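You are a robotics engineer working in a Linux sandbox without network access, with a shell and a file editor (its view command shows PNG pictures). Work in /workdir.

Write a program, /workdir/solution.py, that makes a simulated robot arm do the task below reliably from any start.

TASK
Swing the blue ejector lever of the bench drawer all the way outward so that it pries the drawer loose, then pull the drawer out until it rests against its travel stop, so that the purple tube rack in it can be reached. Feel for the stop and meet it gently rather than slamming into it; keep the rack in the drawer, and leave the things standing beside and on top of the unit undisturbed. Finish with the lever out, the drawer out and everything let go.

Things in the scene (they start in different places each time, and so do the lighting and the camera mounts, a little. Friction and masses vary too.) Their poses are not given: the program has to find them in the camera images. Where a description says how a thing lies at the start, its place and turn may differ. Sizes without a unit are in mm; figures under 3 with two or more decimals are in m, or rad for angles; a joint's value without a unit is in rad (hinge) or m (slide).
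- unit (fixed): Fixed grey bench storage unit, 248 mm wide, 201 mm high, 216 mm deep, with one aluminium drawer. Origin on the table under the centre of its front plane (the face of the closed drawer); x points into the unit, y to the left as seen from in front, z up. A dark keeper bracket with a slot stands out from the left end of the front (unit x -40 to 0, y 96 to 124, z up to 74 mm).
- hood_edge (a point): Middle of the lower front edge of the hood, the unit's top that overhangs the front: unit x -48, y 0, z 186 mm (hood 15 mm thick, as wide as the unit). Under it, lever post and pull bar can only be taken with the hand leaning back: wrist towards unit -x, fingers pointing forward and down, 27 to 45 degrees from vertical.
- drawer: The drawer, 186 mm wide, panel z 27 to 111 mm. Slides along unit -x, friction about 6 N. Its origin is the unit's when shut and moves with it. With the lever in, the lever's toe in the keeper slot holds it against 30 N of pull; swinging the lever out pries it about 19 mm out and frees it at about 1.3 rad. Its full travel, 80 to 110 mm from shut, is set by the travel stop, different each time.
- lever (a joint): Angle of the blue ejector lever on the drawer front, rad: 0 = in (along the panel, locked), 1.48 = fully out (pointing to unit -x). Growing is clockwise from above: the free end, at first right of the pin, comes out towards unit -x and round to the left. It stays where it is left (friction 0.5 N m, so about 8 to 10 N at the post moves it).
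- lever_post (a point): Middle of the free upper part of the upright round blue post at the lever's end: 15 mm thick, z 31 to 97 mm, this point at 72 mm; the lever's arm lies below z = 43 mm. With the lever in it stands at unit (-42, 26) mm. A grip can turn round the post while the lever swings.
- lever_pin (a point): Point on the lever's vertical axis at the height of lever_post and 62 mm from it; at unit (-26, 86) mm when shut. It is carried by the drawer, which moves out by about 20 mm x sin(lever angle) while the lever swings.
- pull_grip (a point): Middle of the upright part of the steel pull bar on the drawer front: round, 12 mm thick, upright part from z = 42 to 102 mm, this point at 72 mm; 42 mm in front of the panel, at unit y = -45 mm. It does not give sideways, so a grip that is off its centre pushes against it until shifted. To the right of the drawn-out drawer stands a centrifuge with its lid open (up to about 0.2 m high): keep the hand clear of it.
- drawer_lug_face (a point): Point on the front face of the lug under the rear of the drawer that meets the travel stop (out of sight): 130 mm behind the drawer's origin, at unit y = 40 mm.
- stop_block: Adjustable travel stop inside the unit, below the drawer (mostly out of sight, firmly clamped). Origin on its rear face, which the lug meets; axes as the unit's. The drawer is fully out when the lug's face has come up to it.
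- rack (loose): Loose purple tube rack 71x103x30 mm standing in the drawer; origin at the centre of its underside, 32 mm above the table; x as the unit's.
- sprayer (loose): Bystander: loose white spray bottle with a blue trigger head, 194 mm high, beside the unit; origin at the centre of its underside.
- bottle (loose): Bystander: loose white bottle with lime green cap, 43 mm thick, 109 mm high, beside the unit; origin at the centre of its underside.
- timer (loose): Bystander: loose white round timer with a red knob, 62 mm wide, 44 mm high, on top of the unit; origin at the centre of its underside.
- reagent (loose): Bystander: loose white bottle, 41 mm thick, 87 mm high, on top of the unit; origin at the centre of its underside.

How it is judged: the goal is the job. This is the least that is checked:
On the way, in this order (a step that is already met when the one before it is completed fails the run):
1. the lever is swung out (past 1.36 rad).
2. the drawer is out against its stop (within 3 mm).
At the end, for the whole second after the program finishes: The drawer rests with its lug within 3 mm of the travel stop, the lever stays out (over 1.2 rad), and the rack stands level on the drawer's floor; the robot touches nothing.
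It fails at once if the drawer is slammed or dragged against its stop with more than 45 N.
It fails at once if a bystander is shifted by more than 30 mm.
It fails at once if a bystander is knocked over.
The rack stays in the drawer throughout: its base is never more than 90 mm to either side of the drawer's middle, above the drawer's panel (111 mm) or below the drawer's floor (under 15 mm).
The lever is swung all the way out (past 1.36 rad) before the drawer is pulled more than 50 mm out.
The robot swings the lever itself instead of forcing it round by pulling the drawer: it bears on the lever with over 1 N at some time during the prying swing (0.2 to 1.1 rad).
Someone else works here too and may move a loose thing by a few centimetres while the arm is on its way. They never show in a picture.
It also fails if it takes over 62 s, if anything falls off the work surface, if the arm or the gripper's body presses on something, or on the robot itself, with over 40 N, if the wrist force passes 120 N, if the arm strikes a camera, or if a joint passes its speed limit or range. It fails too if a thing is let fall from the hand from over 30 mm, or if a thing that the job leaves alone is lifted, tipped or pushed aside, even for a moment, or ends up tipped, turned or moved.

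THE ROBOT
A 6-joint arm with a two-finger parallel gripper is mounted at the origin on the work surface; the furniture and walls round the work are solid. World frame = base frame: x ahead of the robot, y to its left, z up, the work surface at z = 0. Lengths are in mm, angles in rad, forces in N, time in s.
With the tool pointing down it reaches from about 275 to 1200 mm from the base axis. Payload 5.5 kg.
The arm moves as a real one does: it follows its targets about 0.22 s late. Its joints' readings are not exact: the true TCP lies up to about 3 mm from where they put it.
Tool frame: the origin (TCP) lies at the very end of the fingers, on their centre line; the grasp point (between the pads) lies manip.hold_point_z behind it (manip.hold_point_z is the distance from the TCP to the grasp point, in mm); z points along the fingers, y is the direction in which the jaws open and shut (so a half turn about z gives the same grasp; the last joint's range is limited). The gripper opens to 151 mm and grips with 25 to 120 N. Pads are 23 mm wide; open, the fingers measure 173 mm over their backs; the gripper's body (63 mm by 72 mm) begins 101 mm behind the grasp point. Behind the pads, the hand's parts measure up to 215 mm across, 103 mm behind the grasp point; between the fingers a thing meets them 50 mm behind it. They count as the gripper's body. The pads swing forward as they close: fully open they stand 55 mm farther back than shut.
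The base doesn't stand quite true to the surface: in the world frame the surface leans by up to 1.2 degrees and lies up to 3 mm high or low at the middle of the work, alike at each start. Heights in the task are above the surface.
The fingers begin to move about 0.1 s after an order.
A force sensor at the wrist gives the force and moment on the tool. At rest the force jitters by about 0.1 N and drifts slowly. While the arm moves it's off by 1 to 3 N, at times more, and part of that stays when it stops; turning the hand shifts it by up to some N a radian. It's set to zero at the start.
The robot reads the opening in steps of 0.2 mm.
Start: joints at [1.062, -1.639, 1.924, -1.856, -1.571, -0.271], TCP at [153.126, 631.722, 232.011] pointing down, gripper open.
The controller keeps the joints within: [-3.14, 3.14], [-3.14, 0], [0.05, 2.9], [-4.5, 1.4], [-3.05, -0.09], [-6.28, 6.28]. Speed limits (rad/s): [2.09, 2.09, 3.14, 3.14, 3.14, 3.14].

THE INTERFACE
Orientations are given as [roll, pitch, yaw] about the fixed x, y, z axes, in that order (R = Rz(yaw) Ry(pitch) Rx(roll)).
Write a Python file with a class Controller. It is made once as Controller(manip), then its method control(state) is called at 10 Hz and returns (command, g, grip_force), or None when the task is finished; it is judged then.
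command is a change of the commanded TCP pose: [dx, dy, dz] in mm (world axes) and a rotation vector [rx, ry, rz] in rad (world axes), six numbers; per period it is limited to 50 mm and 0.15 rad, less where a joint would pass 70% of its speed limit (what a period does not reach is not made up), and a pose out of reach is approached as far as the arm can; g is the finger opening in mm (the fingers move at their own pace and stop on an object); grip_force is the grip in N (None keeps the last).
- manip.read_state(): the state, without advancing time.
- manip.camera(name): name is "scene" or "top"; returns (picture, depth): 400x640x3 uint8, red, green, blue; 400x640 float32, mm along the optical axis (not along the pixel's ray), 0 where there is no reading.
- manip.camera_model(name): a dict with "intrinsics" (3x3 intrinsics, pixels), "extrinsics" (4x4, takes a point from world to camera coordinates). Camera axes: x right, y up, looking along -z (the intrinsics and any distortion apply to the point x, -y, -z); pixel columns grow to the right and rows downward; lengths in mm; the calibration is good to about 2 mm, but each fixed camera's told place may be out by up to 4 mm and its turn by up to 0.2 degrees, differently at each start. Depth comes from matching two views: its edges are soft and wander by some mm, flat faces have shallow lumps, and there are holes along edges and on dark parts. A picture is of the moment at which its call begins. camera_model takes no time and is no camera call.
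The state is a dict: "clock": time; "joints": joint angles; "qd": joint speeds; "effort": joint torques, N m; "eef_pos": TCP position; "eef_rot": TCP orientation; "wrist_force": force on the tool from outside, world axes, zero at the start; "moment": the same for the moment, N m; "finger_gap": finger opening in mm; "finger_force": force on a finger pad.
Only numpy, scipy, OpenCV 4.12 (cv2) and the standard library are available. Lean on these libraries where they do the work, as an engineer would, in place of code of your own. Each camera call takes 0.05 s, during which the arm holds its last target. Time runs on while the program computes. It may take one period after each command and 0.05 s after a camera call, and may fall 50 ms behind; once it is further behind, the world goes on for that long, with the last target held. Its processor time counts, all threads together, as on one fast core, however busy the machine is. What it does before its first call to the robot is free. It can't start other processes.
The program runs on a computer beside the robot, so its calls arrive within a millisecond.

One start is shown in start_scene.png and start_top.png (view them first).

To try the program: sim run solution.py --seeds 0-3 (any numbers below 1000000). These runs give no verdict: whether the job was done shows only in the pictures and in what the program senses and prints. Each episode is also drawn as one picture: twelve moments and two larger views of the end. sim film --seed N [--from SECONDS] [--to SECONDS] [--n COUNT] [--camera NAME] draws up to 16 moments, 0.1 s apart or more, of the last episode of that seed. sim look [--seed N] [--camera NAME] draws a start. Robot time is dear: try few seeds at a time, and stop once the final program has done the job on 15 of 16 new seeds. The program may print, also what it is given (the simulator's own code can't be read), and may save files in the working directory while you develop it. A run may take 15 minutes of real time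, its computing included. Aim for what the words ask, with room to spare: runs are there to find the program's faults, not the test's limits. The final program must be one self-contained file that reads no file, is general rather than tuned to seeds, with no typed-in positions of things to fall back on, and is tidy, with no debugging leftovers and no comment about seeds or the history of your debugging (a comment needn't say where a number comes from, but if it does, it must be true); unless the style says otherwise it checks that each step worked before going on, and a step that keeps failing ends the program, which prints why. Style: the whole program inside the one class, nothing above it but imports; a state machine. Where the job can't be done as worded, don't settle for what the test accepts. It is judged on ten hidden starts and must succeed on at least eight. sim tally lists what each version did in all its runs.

View /workdir/start_scene.png

View /workdir/start_top.png

```bash
cd /workdir; ls -la; sim --help; sim run --help; sim film --help; sim look --help; nproc; python3 -c "import matplotlib; print('mpl')"
```

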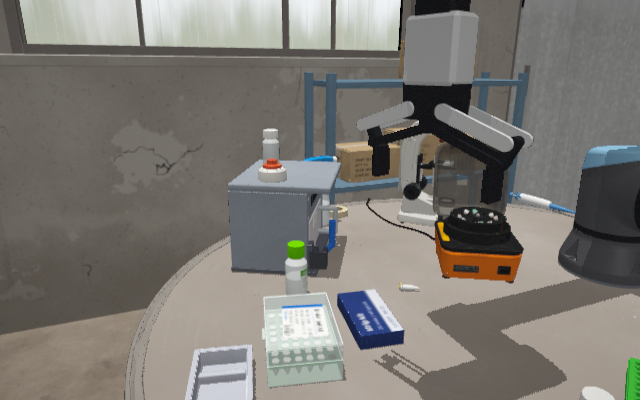

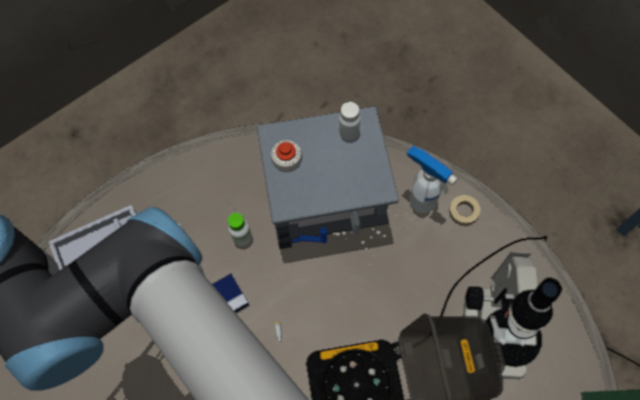

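```text
total 600
drwxr-xr-x  3 agent agent   4096 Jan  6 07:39 .
drwxr-xr-x 23 root  root    4096 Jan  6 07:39 ..
drwxr-xr-x  2 agent agent   4096 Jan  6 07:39 pics
-rw-r--r--  1 agent agent 319678 Jan  1  1970 start_scene.png
-rw-r--r--  1 agent agent 278018 Jan  1  1970 start_top.png
usage: sim [-h] {run,look,film,tally} ...

positional arguments:
  {run,look,film,tally}

options:
  -h, --help            show this help message and exit
usage: sim run [-h] [--seeds SEEDS] [--film] program

positional arguments:
  program

options:
  -h, --help     show this help message and exit
  --seeds SEEDS
  --film
usage: sim film [-h] [--seed SEED] [--from START] [--to STOP] [--n N]
                [--camera CAMERA]

options:
  -h, --help       show this help message and exit
  --seed SEED
  --from START
  --to STOP
  --n N
  --camera CAMERA
usage: sim look [-h] [--seed SEED] [--camera CAMERA]

options:
  -h, --help       show this help message and exit
  --seed SEED
  --camera CAMERA
4
Traceback (most recent call last):
  File "<string>", line 1, in <module>
    import matplotlib; print('mpl')
    ^^^^^^^^^^^^^^^^^
ModuleNotFoundError: No module named 'matplotlib'
```

```bash
cd /workdir; mkdir -p data; cat > probe.py <<'E'
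import numpy as np, pickle, time, os
class Controller:
    def __init__(s, m):
        s.m=m
    def control(s, st):
        d={'st':st,'hp':s.m.hold_point_z}
        for n in ('scene','top'):
            d[n]=[s.m.camera(n) for _ in range(3)]; d[n+'_m']=s.m.camera_model(n)
        k=len(os.listdir('data'))
        pickle.dump(d,open('data/d%d_%d.pkl'%(k,os.getpid()),'wb'))
        print(k,st,s.m.hold_point_z,d['scene_m'],d['top_m'],[a for a in dir(s.m) if a[0]!='_'])
        return None
E
time sim run probe.py --seeds 0-7; ls data pics
```

```text
seed 0: ran (1.6 s)
  peaks (forces smoothed over 0.04 s; joint_speed as a share of its limit): {'wrist_N': 0.05, 'joint_speed': 0.0}
  printed:
    3 {'clock': 0.0, 'joints': array([ 1.06199274, -1.63870381,  1.92421368, -1.85629731, -1.570801  ,
           -0.27101877]), 'qd': array([ 7.51257784e-04, -3.19437159e-04, -8.54263842e-04, -5.83468024e-04,
           -6.10389429e-04, -8.36700120e-05]), 'effort': array([ 7.20898857e-01, -3.99033428e+01, -4.72309309e+01, -4.54612468e+00,
            4.54360375e-02,  2.80290771e-03]), 'eef_pos': array([153.12699317, 631.71326959, 232.0037984 ]), 'eef_rot': array([3.14159053e+00, 9.81333844e-06, 1.33301151e+00]), 'wrist_force': array([0., 0., 0.]), 'moment': array([-6.73817462e-05, -9.48082696e-04,  5.73505083e-04]), 'finger_force': 0.0, 'finger_gap': 150.72} 18.0 {'intrinsics': array([[440.83209558,   0.        , 322.41328461],
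           [  0.        , 440.83209558, 197.19838128],
           [  0.        ,   0.        ,   1.        ]]), 'extrinsics': array([[-7.96118986e-01, -6.04283157e-01, -3.21935823e-02,
             6.32727842e+02],
           [ 1.27106888e-01, -2.18997712e-01,  9.67410896e-01,
            -1.19284689e+02],
           [-5.91640431e-01,  7.66082155e-01,  2.51156788e-01,
            -9.88141059e+02],
           [ 0.00000000e+00,  0.00000000e+00,  0.00000000e+00,
             1.00000000e+00]])} {'intrinsics': array([[662.05363965,   0.        , 330.87617034],
           [  0.        , 662.05363965, 206.5871273 ],
           [  0.        ,   0.        ,   1.        ]]), 'extrinsics': array([[ 4.28519147e-01, -9.03353686e-01,  1.79849364e-02,
             9.49654938e+01],
           [ 8.27240135e-01,  4.00263468e-01,  3.94287858e-01,
            -6.67390106e+02],
           [-3.63380103e-01, -1.54082036e-01,  9.18810985e-01,
            -1.17785365e+03],
           [ 0.00000000e+00,  0.00000000e+00,  0.00000000e+00,
             1.00000000e+00]])} ['Unreachable', 'camera', 'camera_model', 'hold_point_z', 'read_state']
seed 1: ran (1.6 s)
  peaks (forces smoothed over 0.04 s; joint_speed as a share of its limit): {'wrist_N': 0.05, 'joint_speed': 0.0}
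  printed:
    2 {'clock': 0.0, 'joints': array([ 1.06200146, -1.63869582,  1.92420152, -1.856306  , -1.57079854,
           -0.27099569]), 'qd': array([ 9.34192136e-05,  1.44293153e-04, -7.13958216e-04, -2.27141969e-04,
            1.22016997e-03,  7.46371193e-04]), 'effort': array([ 7.22447009e-01, -3.99127044e+01, -4.72273975e+01, -4.54506446e+00,
            5.33250751e-02,  6.59545652e-03]), 'eef_pos': array([153.12583347, 631.72443182, 232.00795974]), 'eef_rot': array([ 3.14158946e+00, -3.23494822e-06,  1.33299716e+00]), 'wrist_force': array([0., 0., 0.]), 'moment': array([0.01098882, 0.00732546, 0.00414071]), 'finger_force': 0.0, 'finger_gap': 150.72} 18.0 {'intrinsics': array([[440.83209558,   0.        , 322.41328461],
           [  0.        , 440.83209558, 197.19838128],
           [  0.        ,   0.        ,   1.        ]]), 'extrinsics': array([[-7.74932207e-01, -6.31960004e-01, -1.03261139e-02,
             6.79665536e+02],
           [ 1.55445632e-01, -2.06398003e-01,  9.66041676e-01,
            -1.34099288e+02],
           [-6.12630990e-01,  7.47011659e-01,  2.58179882e-01,
            -9.76187793e+02],
           [ 0.00000000e+00,  0.00000000e+00,  0.00000000e+00,
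             1.00000000e+00]])} {'intrinsics': array([[662.05363965,   0.        , 330.87617034],
           [  0.        , 662.05363965, 206.5871273 ],
           [  0.        ,   0.        ,   1.        ]]), 'extrinsics': array([[ 4.15087922e-01, -9.09759946e-01,  6.23364776e-03,
             1.01600070e+02],
           [ 8.43437739e-01,  3.87378160e-01,  3.72224315e-01,
            -6.33354398e+02],
           [-3.41049552e-01, -1.49248124e-01,  9.28121867e-01,
            -1.19143606e+03],
           [ 0.00000000e+00,  0.00000000e+00,  0.00000000e+00,
             1.00000000e+00]])} ['Unreachable', 'camera', 'camera_model', 'hold_point_z', 'read_state']
seed 2: ran (1.6 s)
  peaks (forces smoothed over 0.04 s; joint_speed as a share of its limit): {'wrist_N': 0.05, 'joint_speed': 0.0}
  printed:
    1 {'clock': 0.0, 'joints': array([ 1.06201321, -1.63869552,  1.92420713, -1.85629812, -1.57080803,
           -0.27098869]), 'qd': array([-2.52098381e-05, -4.49643570e-04,  7.03320557e-04,  1.55676945e-04,
            7.59226906e-04, -7.83157426e-04]), 'effort': array([ 7.20924504e-01, -3.99189974e+01, -4.72312099e+01, -4.54626700e+00,
            4.60838333e-02, -5.19533653e-03]), 'eef_pos': array([153.11867043, 631.71889906, 232.00307991]), 'eef_rot': array([3.14158400e+00, 1.25858504e-05, 1.33300190e+00]), 'wrist_force': array([0., 0., 0.]), 'moment': array([-0.00016869,  0.00159644,  0.00120386]), 'finger_force': 0.0, 'finger_gap': 150.72} 18.0 {'intrinsics': array([[440.83209558,   0.        , 322.41328461],
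           [  0.        , 440.83209558, 197.19838128],
           [  0.        ,   0.        ,   1.        ]]), 'extrinsics': array([[-7.82656549e-01, -6.22445597e-01, -3.19469266e-03,
             6.38326012e+02],
           [ 1.61013758e-01, -2.07409404e-01,  9.64912384e-01,
            -1.38855676e+02],
           [-6.01268074e-01,  7.54680607e-01,  2.62552633e-01,
            -9.84377596e+02],
           [ 0.00000000e+00,  0.00000000e+00,  0.00000000e+00,
             1.00000000e+00]])} {'intrinsics': array([[662.05363965,   0.        , 330.87617034],
           [  0.        , 662.05363965, 206.5871273 ],
           [  0.        ,   0.        ,   1.        ]]), 'extrinsics': array([[ 4.09885374e-01, -9.12128492e-01,  3.94900426e-03,
             1.06150572e+02],
           [ 8.40228521e-01,  3.79253317e-01,  3.87534455e-01,
            -6.46806289e+02],
           [-3.54978891e-01, -1.55526639e-01,  9.21846762e-01,
            -1.21183168e+03],
           [ 0.00000000e+00,  0.00000000e+00,  0.00000000e+00,
             1.00000000e+00]])} ['Unreachable', 'camera', 'camera_model', 'hold_point_z', 'read_state']
seed 3: ran (1.6 s)
  peaks (forces smoothed over 0.04 s; joint_speed as a share of its limit): {'wrist_N': 0.05, 'joint_speed': 0.0}
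  printed:
    0 {'clock': 0.0, 'joints': array([ 1.06200475, -1.63869709,  1.92419841, -1.85629912, -1.57078679,
           -0.27100029]), 'qd': array([-1.81872614e-04,  4.51902594e-04,  2.02487856e-04,  3.45040750e-04,
           -5.11518029e-06, -5.59761444e-04]), 'effort': array([ 7.14949267e-01, -3.99295703e+01, -4.72328182e+01, -4.53825757e+00,
            4.94527248e-02, -1.07655603e-03]), 'eef_pos': array([153.11913609, 631.72628183, 232.01000295]), 'eef_rot': array([-3.14158386e+00, -3.96451194e-06,  1.33300504e+00]), 'wrist_force': array([0., 0., 0.]), 'moment': array([-0.00865089,  0.00135497,  0.00659479]), 'finger_force': 0.0, 'finger_gap': 150.72} 18.0 {'intrinsics': array([[440.83209558,   0.        , 322.41328461],
           [  0.        , 440.83209558, 197.19838128],
           [  0.        ,   0.        ,   1.        ]]), 'extrinsics': array([[-7.75615389e-01, -6.30995439e-01,  1.62949312e-02,
             6.54527259e+02],
           [ 1.71760006e-01, -1.86144142e-01,  9.67392815e-01,
            -1.66151380e+02],
           [-6.07387248e-01,  7.53123572e-01,  2.52756042e-01,
            -9.83376031e+02],
           [ 0.00000000e+00,  0.00000000e+00,  0.00000000e+00,
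             1.00000000e+00]])} {'intrinsics': array([[662.05363965,   0.        , 330.87617034],
           [  0.        , 662.05363965, 206.5871273 ],
           [  0.        ,   0.        ,   1.        ]]), 'extrinsics': array([[ 4.47594538e-01, -8.94147815e-01,  1.26021970e-02,
             8.14850939e+01],
           [ 8.24782058e-01,  4.18234701e-01,  3.80544729e-01,
            -6.53063053e+02],
           [-3.45533914e-01, -1.59935676e-01,  9.24676643e-01,
            -1.20632606e+03],
           [ 0.00000000e+00,  0.00000000e+00,  0.00000000e+00,
             1.00000000e+00]])} ['Unreachable', 'camera', 'camera_model', 'hold_point_z', 'read_state']
seed 4: ran (1.6 s)
  peaks (forces smoothed over 0.04 s; joint_speed as a share of its limit): {'wrist_N': 0.05, 'joint_speed': 0.0}
  printed:
    5 {'clock': 0.0, 'joints': array([ 1.06200352, -1.63869545,  1.92420466, -1.85629212, -1.57079672,
           -0.27100089]), 'qd': array([ 0.00017159,  0.00020186, -0.0001722 , -0.00061218, -0.00025625,
            0.00014262]), 'effort': array([ 7.19679461e-01, -3.99245367e+01, -4.72328502e+01, -4.54343588e+00,
            3.96991959e-02, -3.95946700e-03]), 'eef_pos': array([153.12034614, 631.71873154, 232.00396194]), 'eef_rot': array([-3.14158944e+00,  1.30353140e-05,  1.33300441e+00]), 'wrist_force': array([0., 0., 0.]), 'moment': array([ 0.0015346 , -0.00287021,  0.01343119]), 'finger_force': 0.0, 'finger_gap': 150.72} 18.0 {'intrinsics': array([[440.83209558,   0.        , 322.41328461],
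           [  0.        , 440.83209558, 197.19838128],
           [  0.        ,   0.        ,   1.        ]]), 'extrinsics': array([[-7.84357081e-01, -6.20309382e-01,  4.90571603e-04,
             6.60567929e+02],
           [ 1.70277796e-01, -2.14549044e-01,  9.61755780e-01,
            -1.40124738e+02],
           [-5.96480882e-01,  7.54443489e-01,  2.73907976e-01,
            -1.00007328e+03],
           [ 0.00000000e+00,  0.00000000e+00,  0.00000000e+00,
             1.00000000e+00]])} {'intrinsics': array([[662.05363965,   0.        , 330.87617034],
           [  0.        , 662.05363965, 206.5871273 ],
           [  0.        ,   0.        ,   1.        ]]), 'extrinsics': array([[ 3.78859167e-01, -9.25447707e-01,  3.50329194e-03,
             1.08780341e+02],
           [ 8.50414775e-01,  3.49630443e-01,  3.93132629e-01,
            -6.55986951e+02],
           [-3.65048547e-01, -1.45962649e-01,  9.19475102e-01,
            -1.17558491e+03],
           [ 0.00000000e+00,  0.00000000e+00,  0.00000000e+00,
             1.00000000e+00]])} ['Unreachable', 'camera', 'camera_model', 'hold_point_z', 'read_state']
seed 5: ran (1.6 s)
  peaks (forces smoothed over 0.04 s; joint_speed as a share of its limit): {'wrist_N': 0.05, 'joint_speed': 0.0}
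  printed:
    4 {'clock': 0.0, 'joints': array([ 1.0620054 , -1.6387047 ,  1.92420239, -1.85631242, -1.57079506,
           -0.27101185]), 'qd': array([ 5.34051012e-04,  9.80568603e-04, -3.65397624e-04, -1.03660818e-03,
            4.75999632e-04, -9.86270893e-05]), 'effort': array([ 7.20385626e-01, -3.99376212e+01, -4.72400009e+01, -4.54014538e+00,
            3.77830829e-02,  3.27096248e-03]), 'eef_pos': array([153.12292134, 631.72712964, 232.01370836]), 'eef_rot': array([ 3.14158895e+00, -1.80713314e-05,  1.33301725e+00]), 'wrist_force': array([0., 0., 0.]), 'moment': array([-0.01292605, -0.00454623, -0.00110277]), 'finger_force': 0.0, 'finger_gap': 150.72} 18.0 {'intrinsics': array([[440.83209558,   0.        , 322.41328461],
           [  0.        , 440.83209558, 197.19838128],
           [  0.        ,   0.        ,   1.        ]]), 'extrinsics': array([[-7.74253482e-01, -6.32592198e-01, -1.89382452e-02,
             6.81917657e+02],
           [ 1.28629861e-01, -1.86593499e-01,  9.73980095e-01,
            -1.55493512e+02],
           [-6.19665962e-01,  7.51671456e-01,  2.25840912e-01,
            -9.80846991e+02],
           [ 0.00000000e+00,  0.00000000e+00,  0.00000000e+00,
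             1.00000000e+00]])} {'intrinsics': array([[662.05363965,   0.        , 330.87617034],
           [  0.        , 662.05363965, 206.5871273 ],
           [  0.        ,   0.        ,   1.        ]]), 'extrinsics': array([[ 3.95915371e-01, -9.18247777e-01,  8.48758994e-03,
             1.10557619e+02],
           [ 8.41173337e-01,  3.66360179e-01,  3.97753234e-01,
            -6.53415723e+02],
           [-3.68345538e-01, -1.50337085e-01,  9.17453173e-01,
            -1.20819707e+03],
           [ 0.00000000e+00,  0.00000000e+00,  0.00000000e+00,
             1.00000000e+00]])} ['Unreachable', 'camera', 'camera_model', 'hold_point_z', 'read_state']
seed 6: ran (1.6 s)
  peaks (forces smoothed over 0.04 s; joint_speed as a share of its limit): {'wrist_N': 0.05, 'joint_speed': 0.0}
  printed:
    6 {'clock': 0.0, 'joints': array([ 1.06199195, -1.63870613,  1.92420208, -1.85630286, -1.57081093,
           -0.2709902 ]), 'qd': array([-0.00023871,  0.00079677,  0.00016846, -0.00068729, -0.00012195,
            0.00021359]), 'effort': array([ 7.17459494e-01, -3.99252902e+01, -4.72316822e+01, -4.53674559e+00,
            5.29162695e-02,  3.13958545e-03]), 'eef_pos': array([153.13514643, 631.71873129, 232.01366887]), 'eef_rot': array([ 3.14157575e+00, -6.29331790e-06,  1.33298215e+00]), 'wrist_force': array([0., 0., 0.]), 'moment': array([ 0.00159878, -0.00865032,  0.00596471]), 'finger_force': 0.0, 'finger_gap': 150.72} 18.0 {'intrinsics': array([[440.83209558,   0.        , 322.41328461],
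           [  0.        , 440.83209558, 197.19838128],
           [  0.        ,   0.        ,   1.        ]]), 'extrinsics': array([[-7.89645369e-01, -6.12927855e-01, -2.79219674e-02,
             6.71364411e+02],
           [ 1.34679365e-01, -2.17548390e-01,  9.66713074e-01,
            -1.41439194e+02],
           [-5.98599750e-01,  7.59599989e-01,  2.54334813e-01,
            -9.99124394e+02],
           [ 0.00000000e+00,  0.00000000e+00,  0.00000000e+00,
             1.00000000e+00]])} {'intrinsics': array([[662.05363965,   0.        , 330.87617034],
           [  0.        , 662.05363965, 206.5871273 ],
           [  0.        ,   0.        ,   1.        ]]), 'extrinsics': array([[ 4.68295740e-01, -8.83187807e-01,  2.60460710e-02,
             5.55252922e+01],
           [ 8.11572964e-01,  4.41604550e-01,  3.82537247e-01,
            -6.41260140e+02],
           [-3.49354296e-01, -1.58002276e-01,  9.23572876e-01,
            -1.21631947e+03],
           [ 0.00000000e+00,  0.00000000e+00,  0.00000000e+00,
             1.00000000e+00]])} ['Unreachable', 'camera', 'camera_model', 'hold_point_z', 'read_state']
seed 7: ran (1.6 s)
  peaks (forces smoothed over 0.04 s; joint_speed as a share of its limit): {'wrist_N': 0.05, 'joint_speed': 0.0}
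  printed:
    7 {'clock': 0.0, 'joints': array([ 1.06199515, -1.63869515,  1.92420022, -1.85631577, -1.57079665,
           -0.27100903]), 'qd': array([-1.03783227e-04,  1.25346240e-05,  1.48644554e-04, -1.01878889e-04,
            9.71611493e-04, -6.33551626e-04]), 'effort': array([ 7.19494085e-01, -3.99172411e+01, -4.72374687e+01, -4.52993715e+00,
            4.06135270e-02, -9.98110442e-03]), 'eef_pos': array([153.13143522, 631.72791059, 232.00958164]), 'eef_rot': array([ 3.14158850e+00, -1.37686953e-05,  1.33300418e+00]), 'wrist_force': array([0., 0., 0.]), 'moment': array([ 0.01019375, -0.00355311, -0.00941193]), 'finger_force': 0.0, 'finger_gap': 150.72} 18.0 {'intrinsics': array([[440.83209558,   0.        , 322.41328461],
           [  0.        , 440.83209558, 197.19838128],
           [  0.        ,   0.        ,   1.        ]]), 'extrinsics': array([[-7.74949146e-01, -6.31740373e-01, -1.89188388e-02,
             6.52350372e+02],
           [ 1.25770974e-01, -1.83478745e-01,  9.74944723e-01,
            -1.57208932e+02],
           [-6.19383147e-01,  7.53153139e-01,  2.21641299e-01,
            -9.75827429e+02],
           [ 0.00000000e+00,  0.00000000e+00,  0.00000000e+00,
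             1.00000000e+00]])} {'intrinsics': array([[662.05363965,   0.        , 330.87617034],
           [  0.        , 662.05363965, 206.5871273 ],
           [  0.        ,   0.        ,   1.        ]]), 'extrinsics': array([[ 3.75583078e-01, -9.26747285e-01,  8.76475649e-03,
             1.12850937e+02],
           [ 8.58394380e-01,  3.51416144e-01,  3.73718853e-01,
            -6.34554334e+02],
           [-3.49423010e-01, -1.32838859e-01,  9.27500619e-01,
            -1.18694558e+03],
           [ 0.00000000e+00,  0.00000000e+00,  0.00000000e+00,
             1.00000000e+00]])} ['Unreachable', 'camera', 'camera_model', 'hold_point_z', 'read_state']
8 run
data:
d0_870.pkl
d1_871.pkl
d2_873.pkl
d3_869.pkl
d4_909.pkl
d5_906.pkl
d6_912.pkl
d7_915.pkl

pics:

real	0m24.792s
user	0m0.036s
sys	0m0.004s
```

```bash
cd /workdir; cat > v.py <<'E'
import pickle,glob,numpy as np,cv2
D=[pickle.load(open(f,'rb')) for f in sorted(glob.glob('data/d*'))]
def cloud(depth,m):
    K=m['intrinsics'];E=np.linalg.inv(m['extrinsics'])
    v,u=np.indices(depth.shape)
    p=np.stack([(u-K[0,2])/K[0,0]*depth,-(v-K[1,2])/K[1,1]*depth,-depth],-1)
    return p@E[:3,:3].T+E[:3,3]
if __name__=='__main__':
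  for n in('top','scene'):
    cv2.imwrite(n+'_all.png',np.vstack([np.hstack([D[i*2+j][n][0][0][...,::-1] for j in range(2)]) for i in range(4)]))
    print(np.linalg.inv(D[0][n+'_m']['extrinsics'])[:3,3])
  rows=[]
  for n,sl in(('top',np.s_[80:300,200:480]),('scene',np.s_[110:330,170:450])):
    im,dp=D[0][n][0];P=cloud(dp,D[0][n+'_m'])
    h=cv2.applyColorMap(np.clip((P[...,2]+20),0,255).astype('u1'),cv2.COLORMAP_TURBO);h[dp==0]=0
    rows.append(cv2.resize(np.hstack([im[...,::-1][sl],h[sl]]),None,fx=3,fy=3,interpolation=cv2.INTER_NEAREST))
  cv2.imwrite('z.png',np.vstack(rows))
E
python3 v.py
```

View /workdir/top_all.png

View /workdir/scene_all.png

View /workdir/z.png

```text
[  85.33584064  153.05877499 1362.95434384]
[ -61.09048441 1122.67927828  398.62240752]
```

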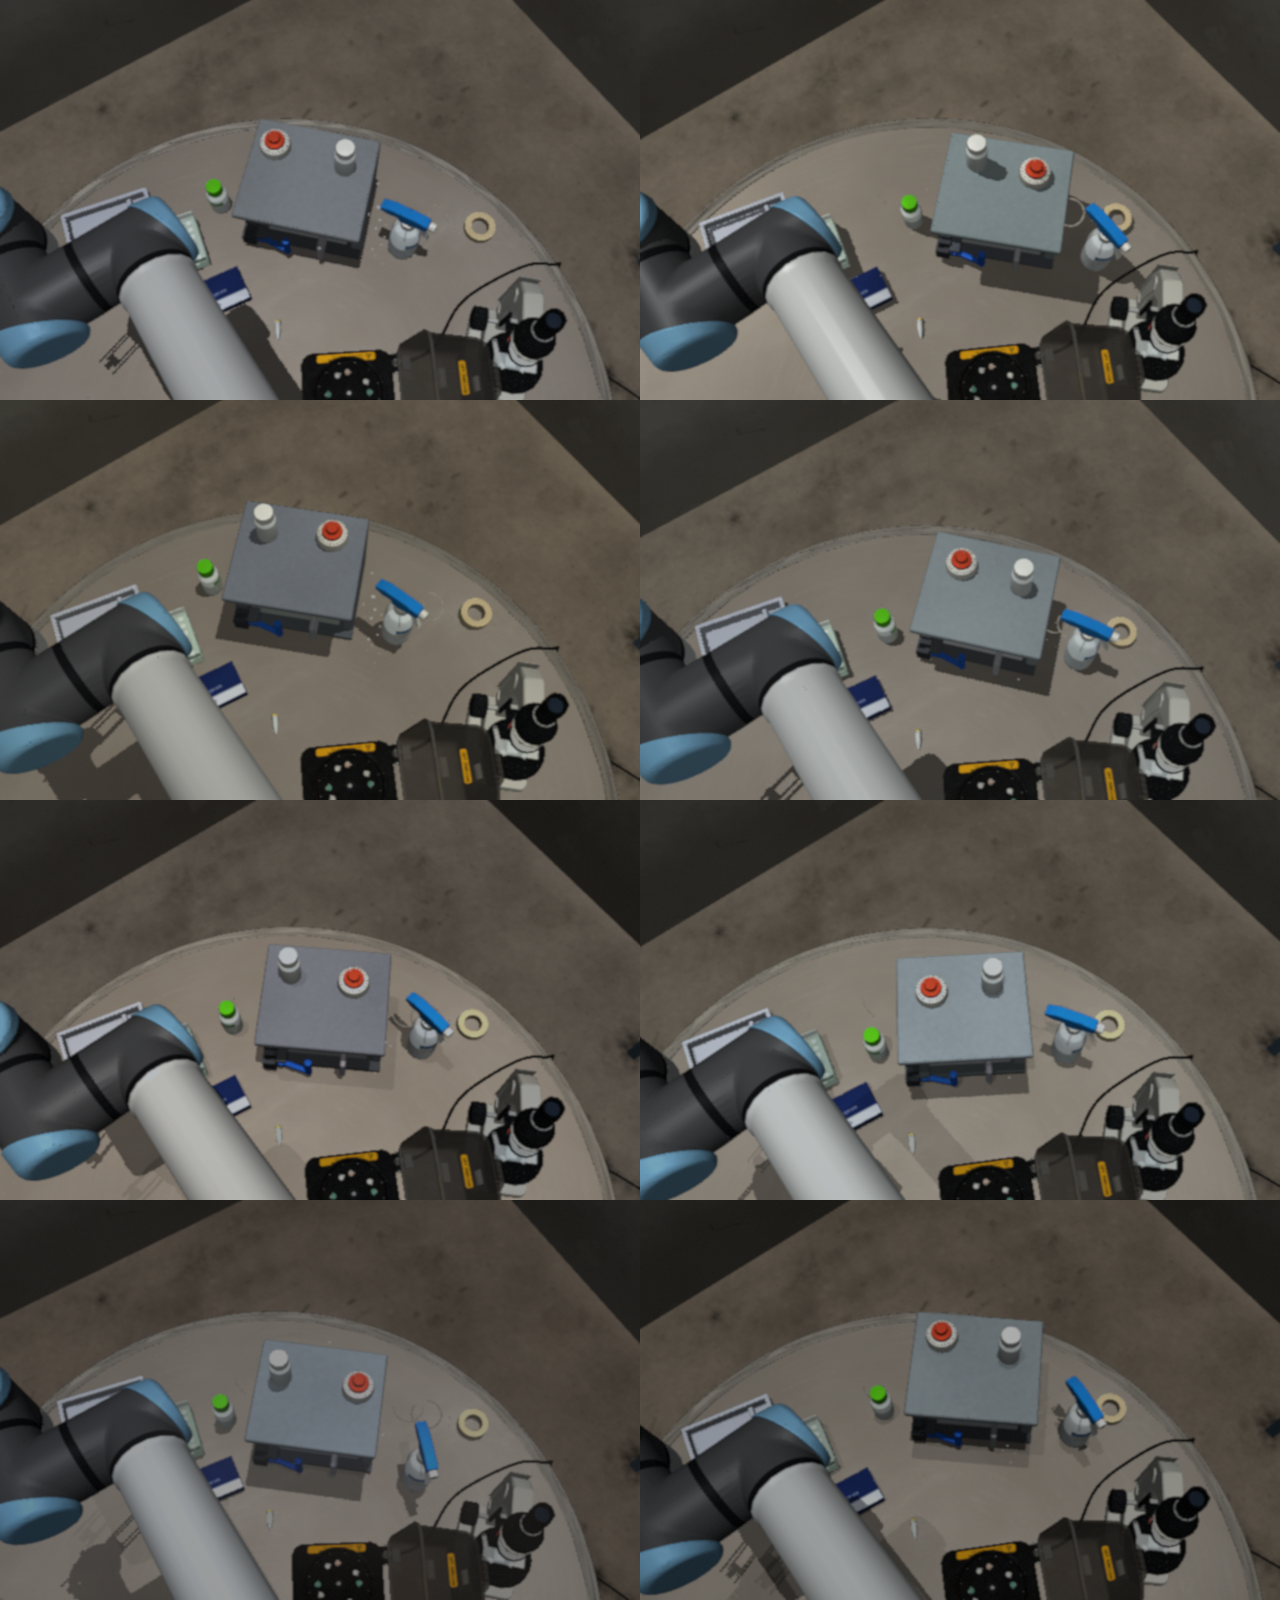

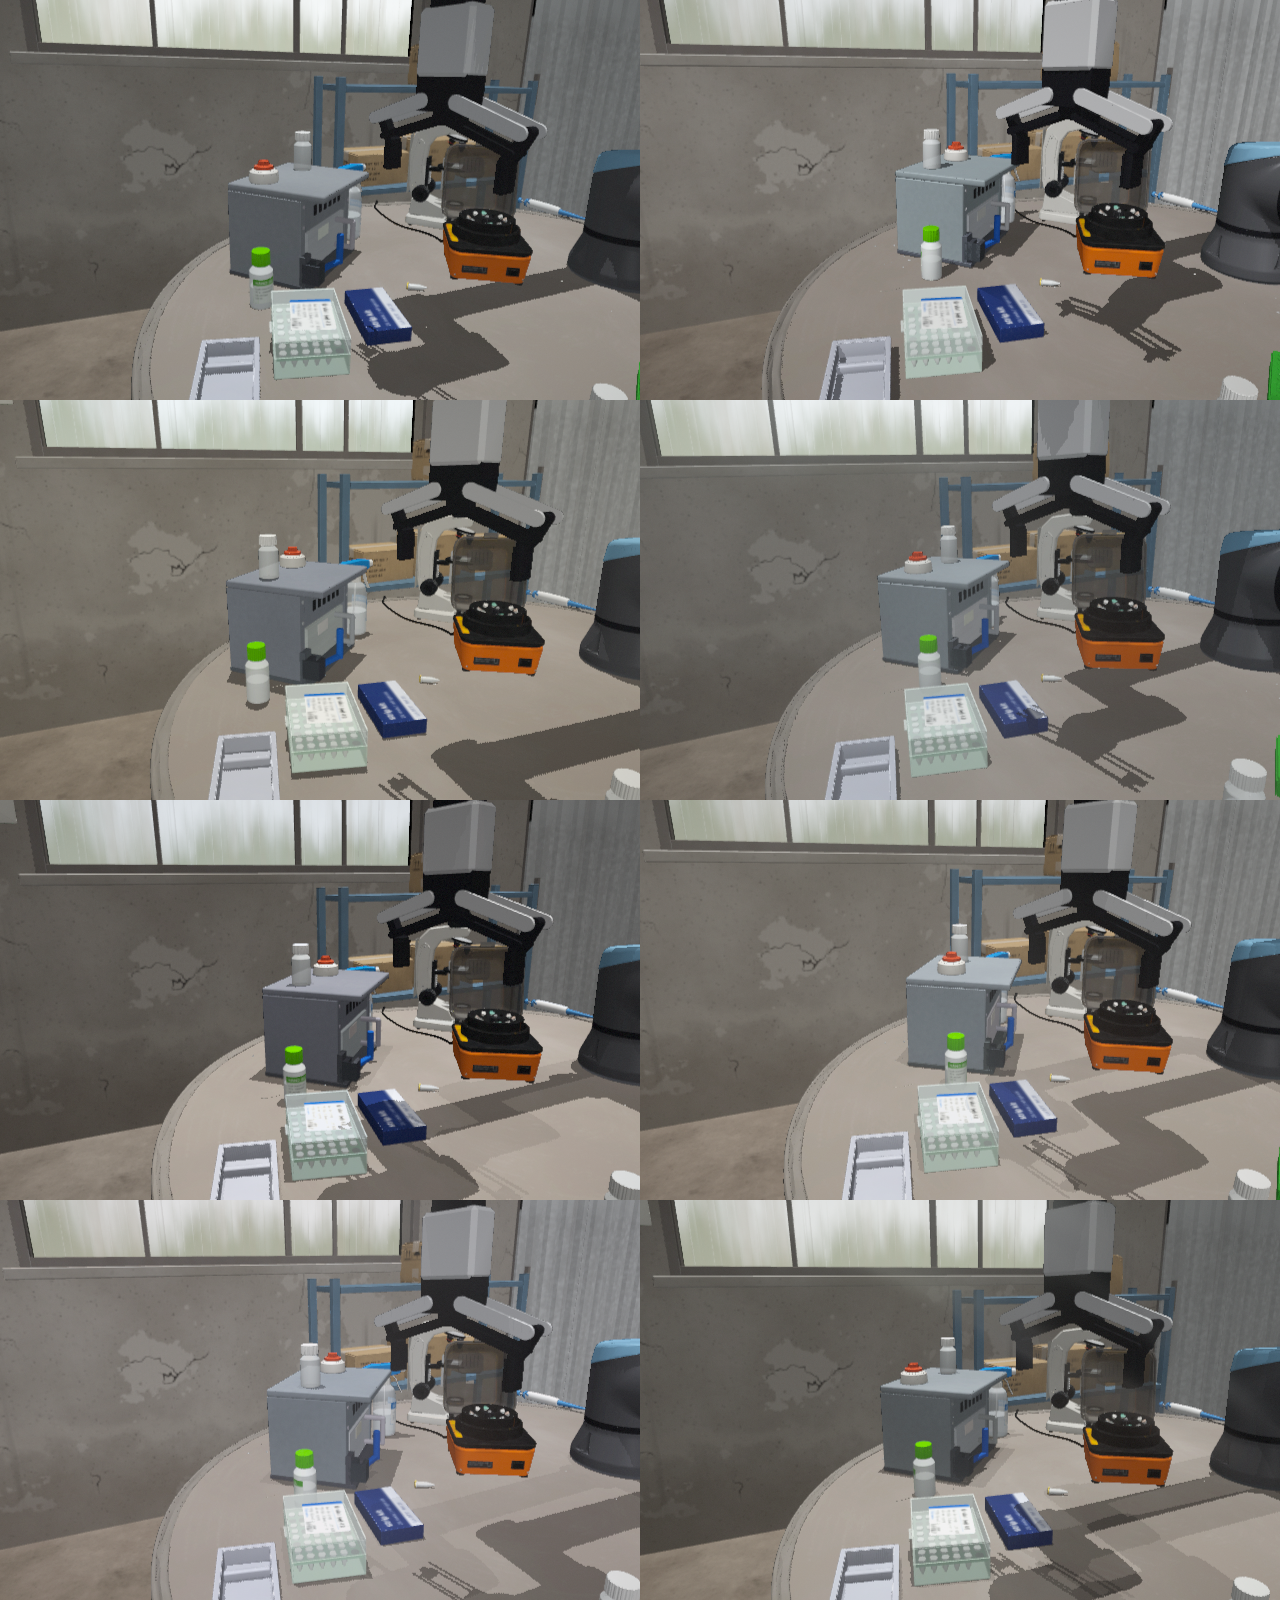

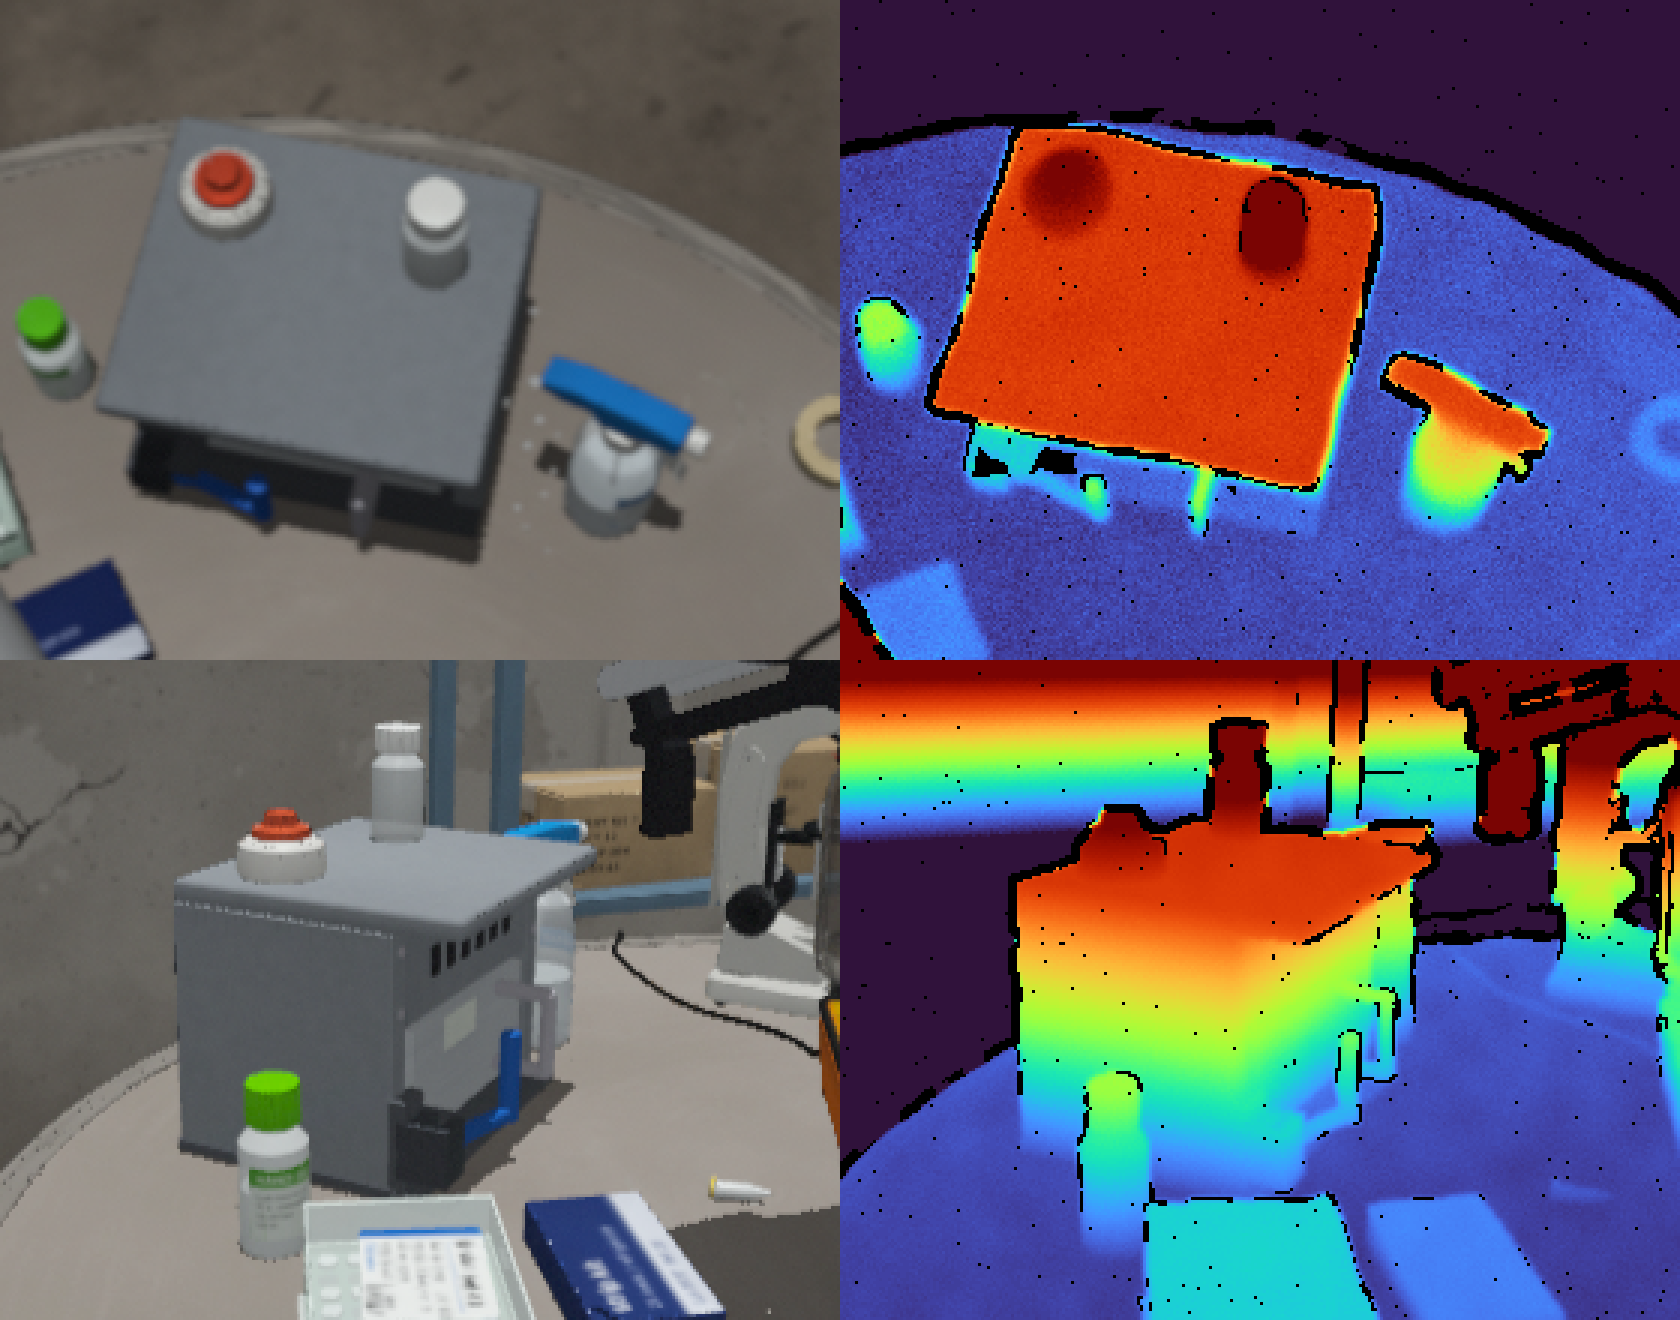

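```bash
cd /workdir; cat > f.py <<'E'
from v import *
from scipy import ndimage, optimize
np.set_printoptions(precision=2,suppress=True,linewidth=150)
def plane(P):
    keep=np.ones(len(P),bool);A=np.c_[P[:,:2],np.ones(len(P))]
    for tol in(10,5,3,3):
        c=np.linalg.lstsq(A[keep],P[keep,2],rcond=None)[0];keep=abs(A@c-P[:,2])<tol
    return c
def proj(p,m):
    c=p@m['extrinsics'][:3,:3].T+m['extrinsics'][:3,3];c=c*[1,-1,-1];q=c@m['intrinsics'].T
    return q[...,:2]/q[...,2:]
tiles=[];maps=[]
for d in D:
    P={};im={}
    for n in('top','scene'):
        dp=np.median([a[1] for a in d[n]],0);im[n]=np.mean([a[0] for a in d[n]],0).astype('u1')
        P[n]=cloud(dp,d[n+'_m']);P[n][dp==0]=np.nan
    Q=P['top'];c=plane(Q[abs(Q[...,2])<25][::5])
    S=P['scene'];c2=plane(S[(abs(S[...,2])<25)&(np.hypot(S[...,0],S[...,1])<1000)][::5])
    h=Q[...,2]-Q[...,:2]@c[:2]-c[2]
    mk=ndimage.binary_opening(abs(h-201)<7,iterations=2);l,_=ndimage.label(mk);mk=l==np.bincount(l[l>0]).argmax()
    z=np.array([-c[0],-c[1],1]);z/=np.linalg.norm(z)
    (cx,cy),(w,hh),a=cv2.minAreaRect(Q[mk][:,:2].astype('f4'))
    a=np.radians(a)
    if w>hh:a+=np.pi/2;w,hh=hh,w
    x=np.array([np.cos(a),np.sin(a),0]);x*=np.sign(x[:2]@[cx,cy]);x-=z*(x@z);x/=np.linalg.norm(x)
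    R=np.c_[x,np.cross(z,x),z];top=np.array([cx,cy,c@[cx,cy,1]+201]);o=top-R@[60,0,201]
    print('plane',c*[1e3,1e3,1],c2*[1e3,1e3,1],c@[500,400,1],c2@[500,400,1],'h',np.median(h[mk]).round(1),'rect',round(w),round(hh),'o',o,'yaw',np.degrees(np.arctan2(x[1],x[0])).round(1))
    for n in P:
        U=(P[n]-o)@R;hsv=cv2.cvtColor(im[n],cv2.COLOR_RGB2HSV)
        b=(abs(hsv[...,0].astype(int)-110)<12)&(hsv[...,1]>140)&(abs(U[...,0]+42)<30)&(abs(U[...,1]-26)<30)&(U[...,2]>55)&(U[...,2]<110)
        print('   ',n,b.sum(),np.median(U[b],0),end='')
    U=(P['scene']-o)@R
    s=(abs(U[...,1]-124)<12)&(U[...,0]>20)&(U[...,0]<150)&(U[...,2]>30)&(U[...,2]<175)
    print(' side',np.polyfit(U[s][:,0],U[s][:,1],1)*[57,1])
    # plan view
    M=np.zeros((700,700,3),'u1')
    for n in('top',):
        U=(P[n]-o)@R;ok=np.isfinite(U[...,0])&(U[...,2]>-20);U=U[ok];U=U[np.argsort(U[:,2])]
        r=(200-U[:,0]).astype(int);cc=(350-U[:,1]).astype(int);k=(r>=0)&(r<698)&(cc>=0)&(cc<698)
        col=cv2.applyColorMap(np.clip(U[:,2],0,255).astype('u1')[:,None],cv2.COLORMAP_TURBO)[:,0]
        for i in(0,1,2):
            for j in(0,1,2):M[r[k]+i,cc[k]+j]=col[k]
    M[::100]=128;M[:,50::100]=128
    maps.append(cv2.resize(M,None,fx=.7,fy=.7,interpolation=cv2.INTER_AREA))
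cv2.imwrite('maps.png',np.vstack([np.hstack(maps[:4]),np.hstack(maps[4:8])]))
print([np.std(d['top'][0][1][150:170,280:300]-d['top'][1][1][150:170,280:300]) for d in D])
E
python3 f.py
```

View /workdir/maps.png

```text
plane [ 14.88 -12.59  -3.34] [ 17.34 -11.37  -4.32] -0.9369338333621697 -0.20356688648156673 h 200.5 rect 213 245 o [497.25 406.55  -1.1 ] yaw 13.3
    top 71 [-44.6   25.62  75.77]    scene 110 [-40.05  34.95  77.94] side [  0.83 127.42]
plane [17.1  -8.81 -2.97] [ 16.78  -5.71 -13.1 ] 2.050444438303971 -6.989053752275317 h 200.6 rect 214 241 o [521.22 291.13   3.34] yaw 13.8
    top 66 [-43.37  26.38  76.09]    scene 76 [-46.58  32.91  71.52] side [  0.67 127.12]
plane [ 15.58  -7.28 -10.15] [ 16.57  -6.03 -12.9 ] -5.269458347426252 -7.033947305709713 h 201.2 rect 213 245 o [515.23 428.88  -5.27] yaw 15.3
    top 63 [-43.75  28.76  81.4 ]    scene 112 [-38.92  24.31  76.64] side [ -0.25 116.75]
plane [ 14.76 -10.23   1.65] [13.11 -6.01 -8.94] 4.938675188601497 -4.787674523246315 h 199.9 rect 214 239 o [517.12 334.28   5.83] yaw 12.1
    top 71 [-43.45  24.9   75.91]    scene 76 [-47.93  27.36  69.31] side [  0.22 121.98]
plane [15.17 -9.82 -7.81] [15.03 -9.66 -5.19] -4.1572032432164265 -1.5419198147735322 h 200.8 rect 214 244 o [489.71 352.66  -3.88] yaw 16.9
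    top 74 [-42.12  23.75  73.95]    scene 103 [-39.36  28.96  74.47] side [  1.04 123.38]
plane [14.63 -9.78 -8.17] [14.26 -9.4  -4.58] -4.7615695652251535 -1.2087950681416655 h 200.3 rect 214 241 o [486.14 329.15  -4.3 ] yaw 25.8
    top 73 [-43.15  27.04  80.15]    scene 94 [-39.56  28.68  76.66] side [ -0.52 123.37]
plane [ 16.87 -11.97  -3.85] [16.81 -9.4  -4.59] -0.19972492423273236 0.04917765363922566 h 200.4 rect 214 244 o [465.62 350.53  -0.23] yaw 19.5
    top 54 [-45.08  25.18  79.77]    scene 103 [-40.65  31.27  77.98] side [  0.39 125.33]
plane [ 20.75  -7.94 -10.02] [ 15.06  -8.11 -10.16] -2.824846891509069 -5.875714712118545 h 201.2 rect 217 245 o [543.49 338.95  -1.49] yaw 16.7
    top 91 [-46.34  25.74  79.15]    scene 88 [-49.06  27.51  74.68] side [  0.05 121.81]
[np.float32(157.85497), np.float32(132.36017), np.float32(110.031204), np.float32(395.27295), np.float32(166.02736), np.float32(415.98523), np.float32(319.6527), np.float32(89.36431)]
```

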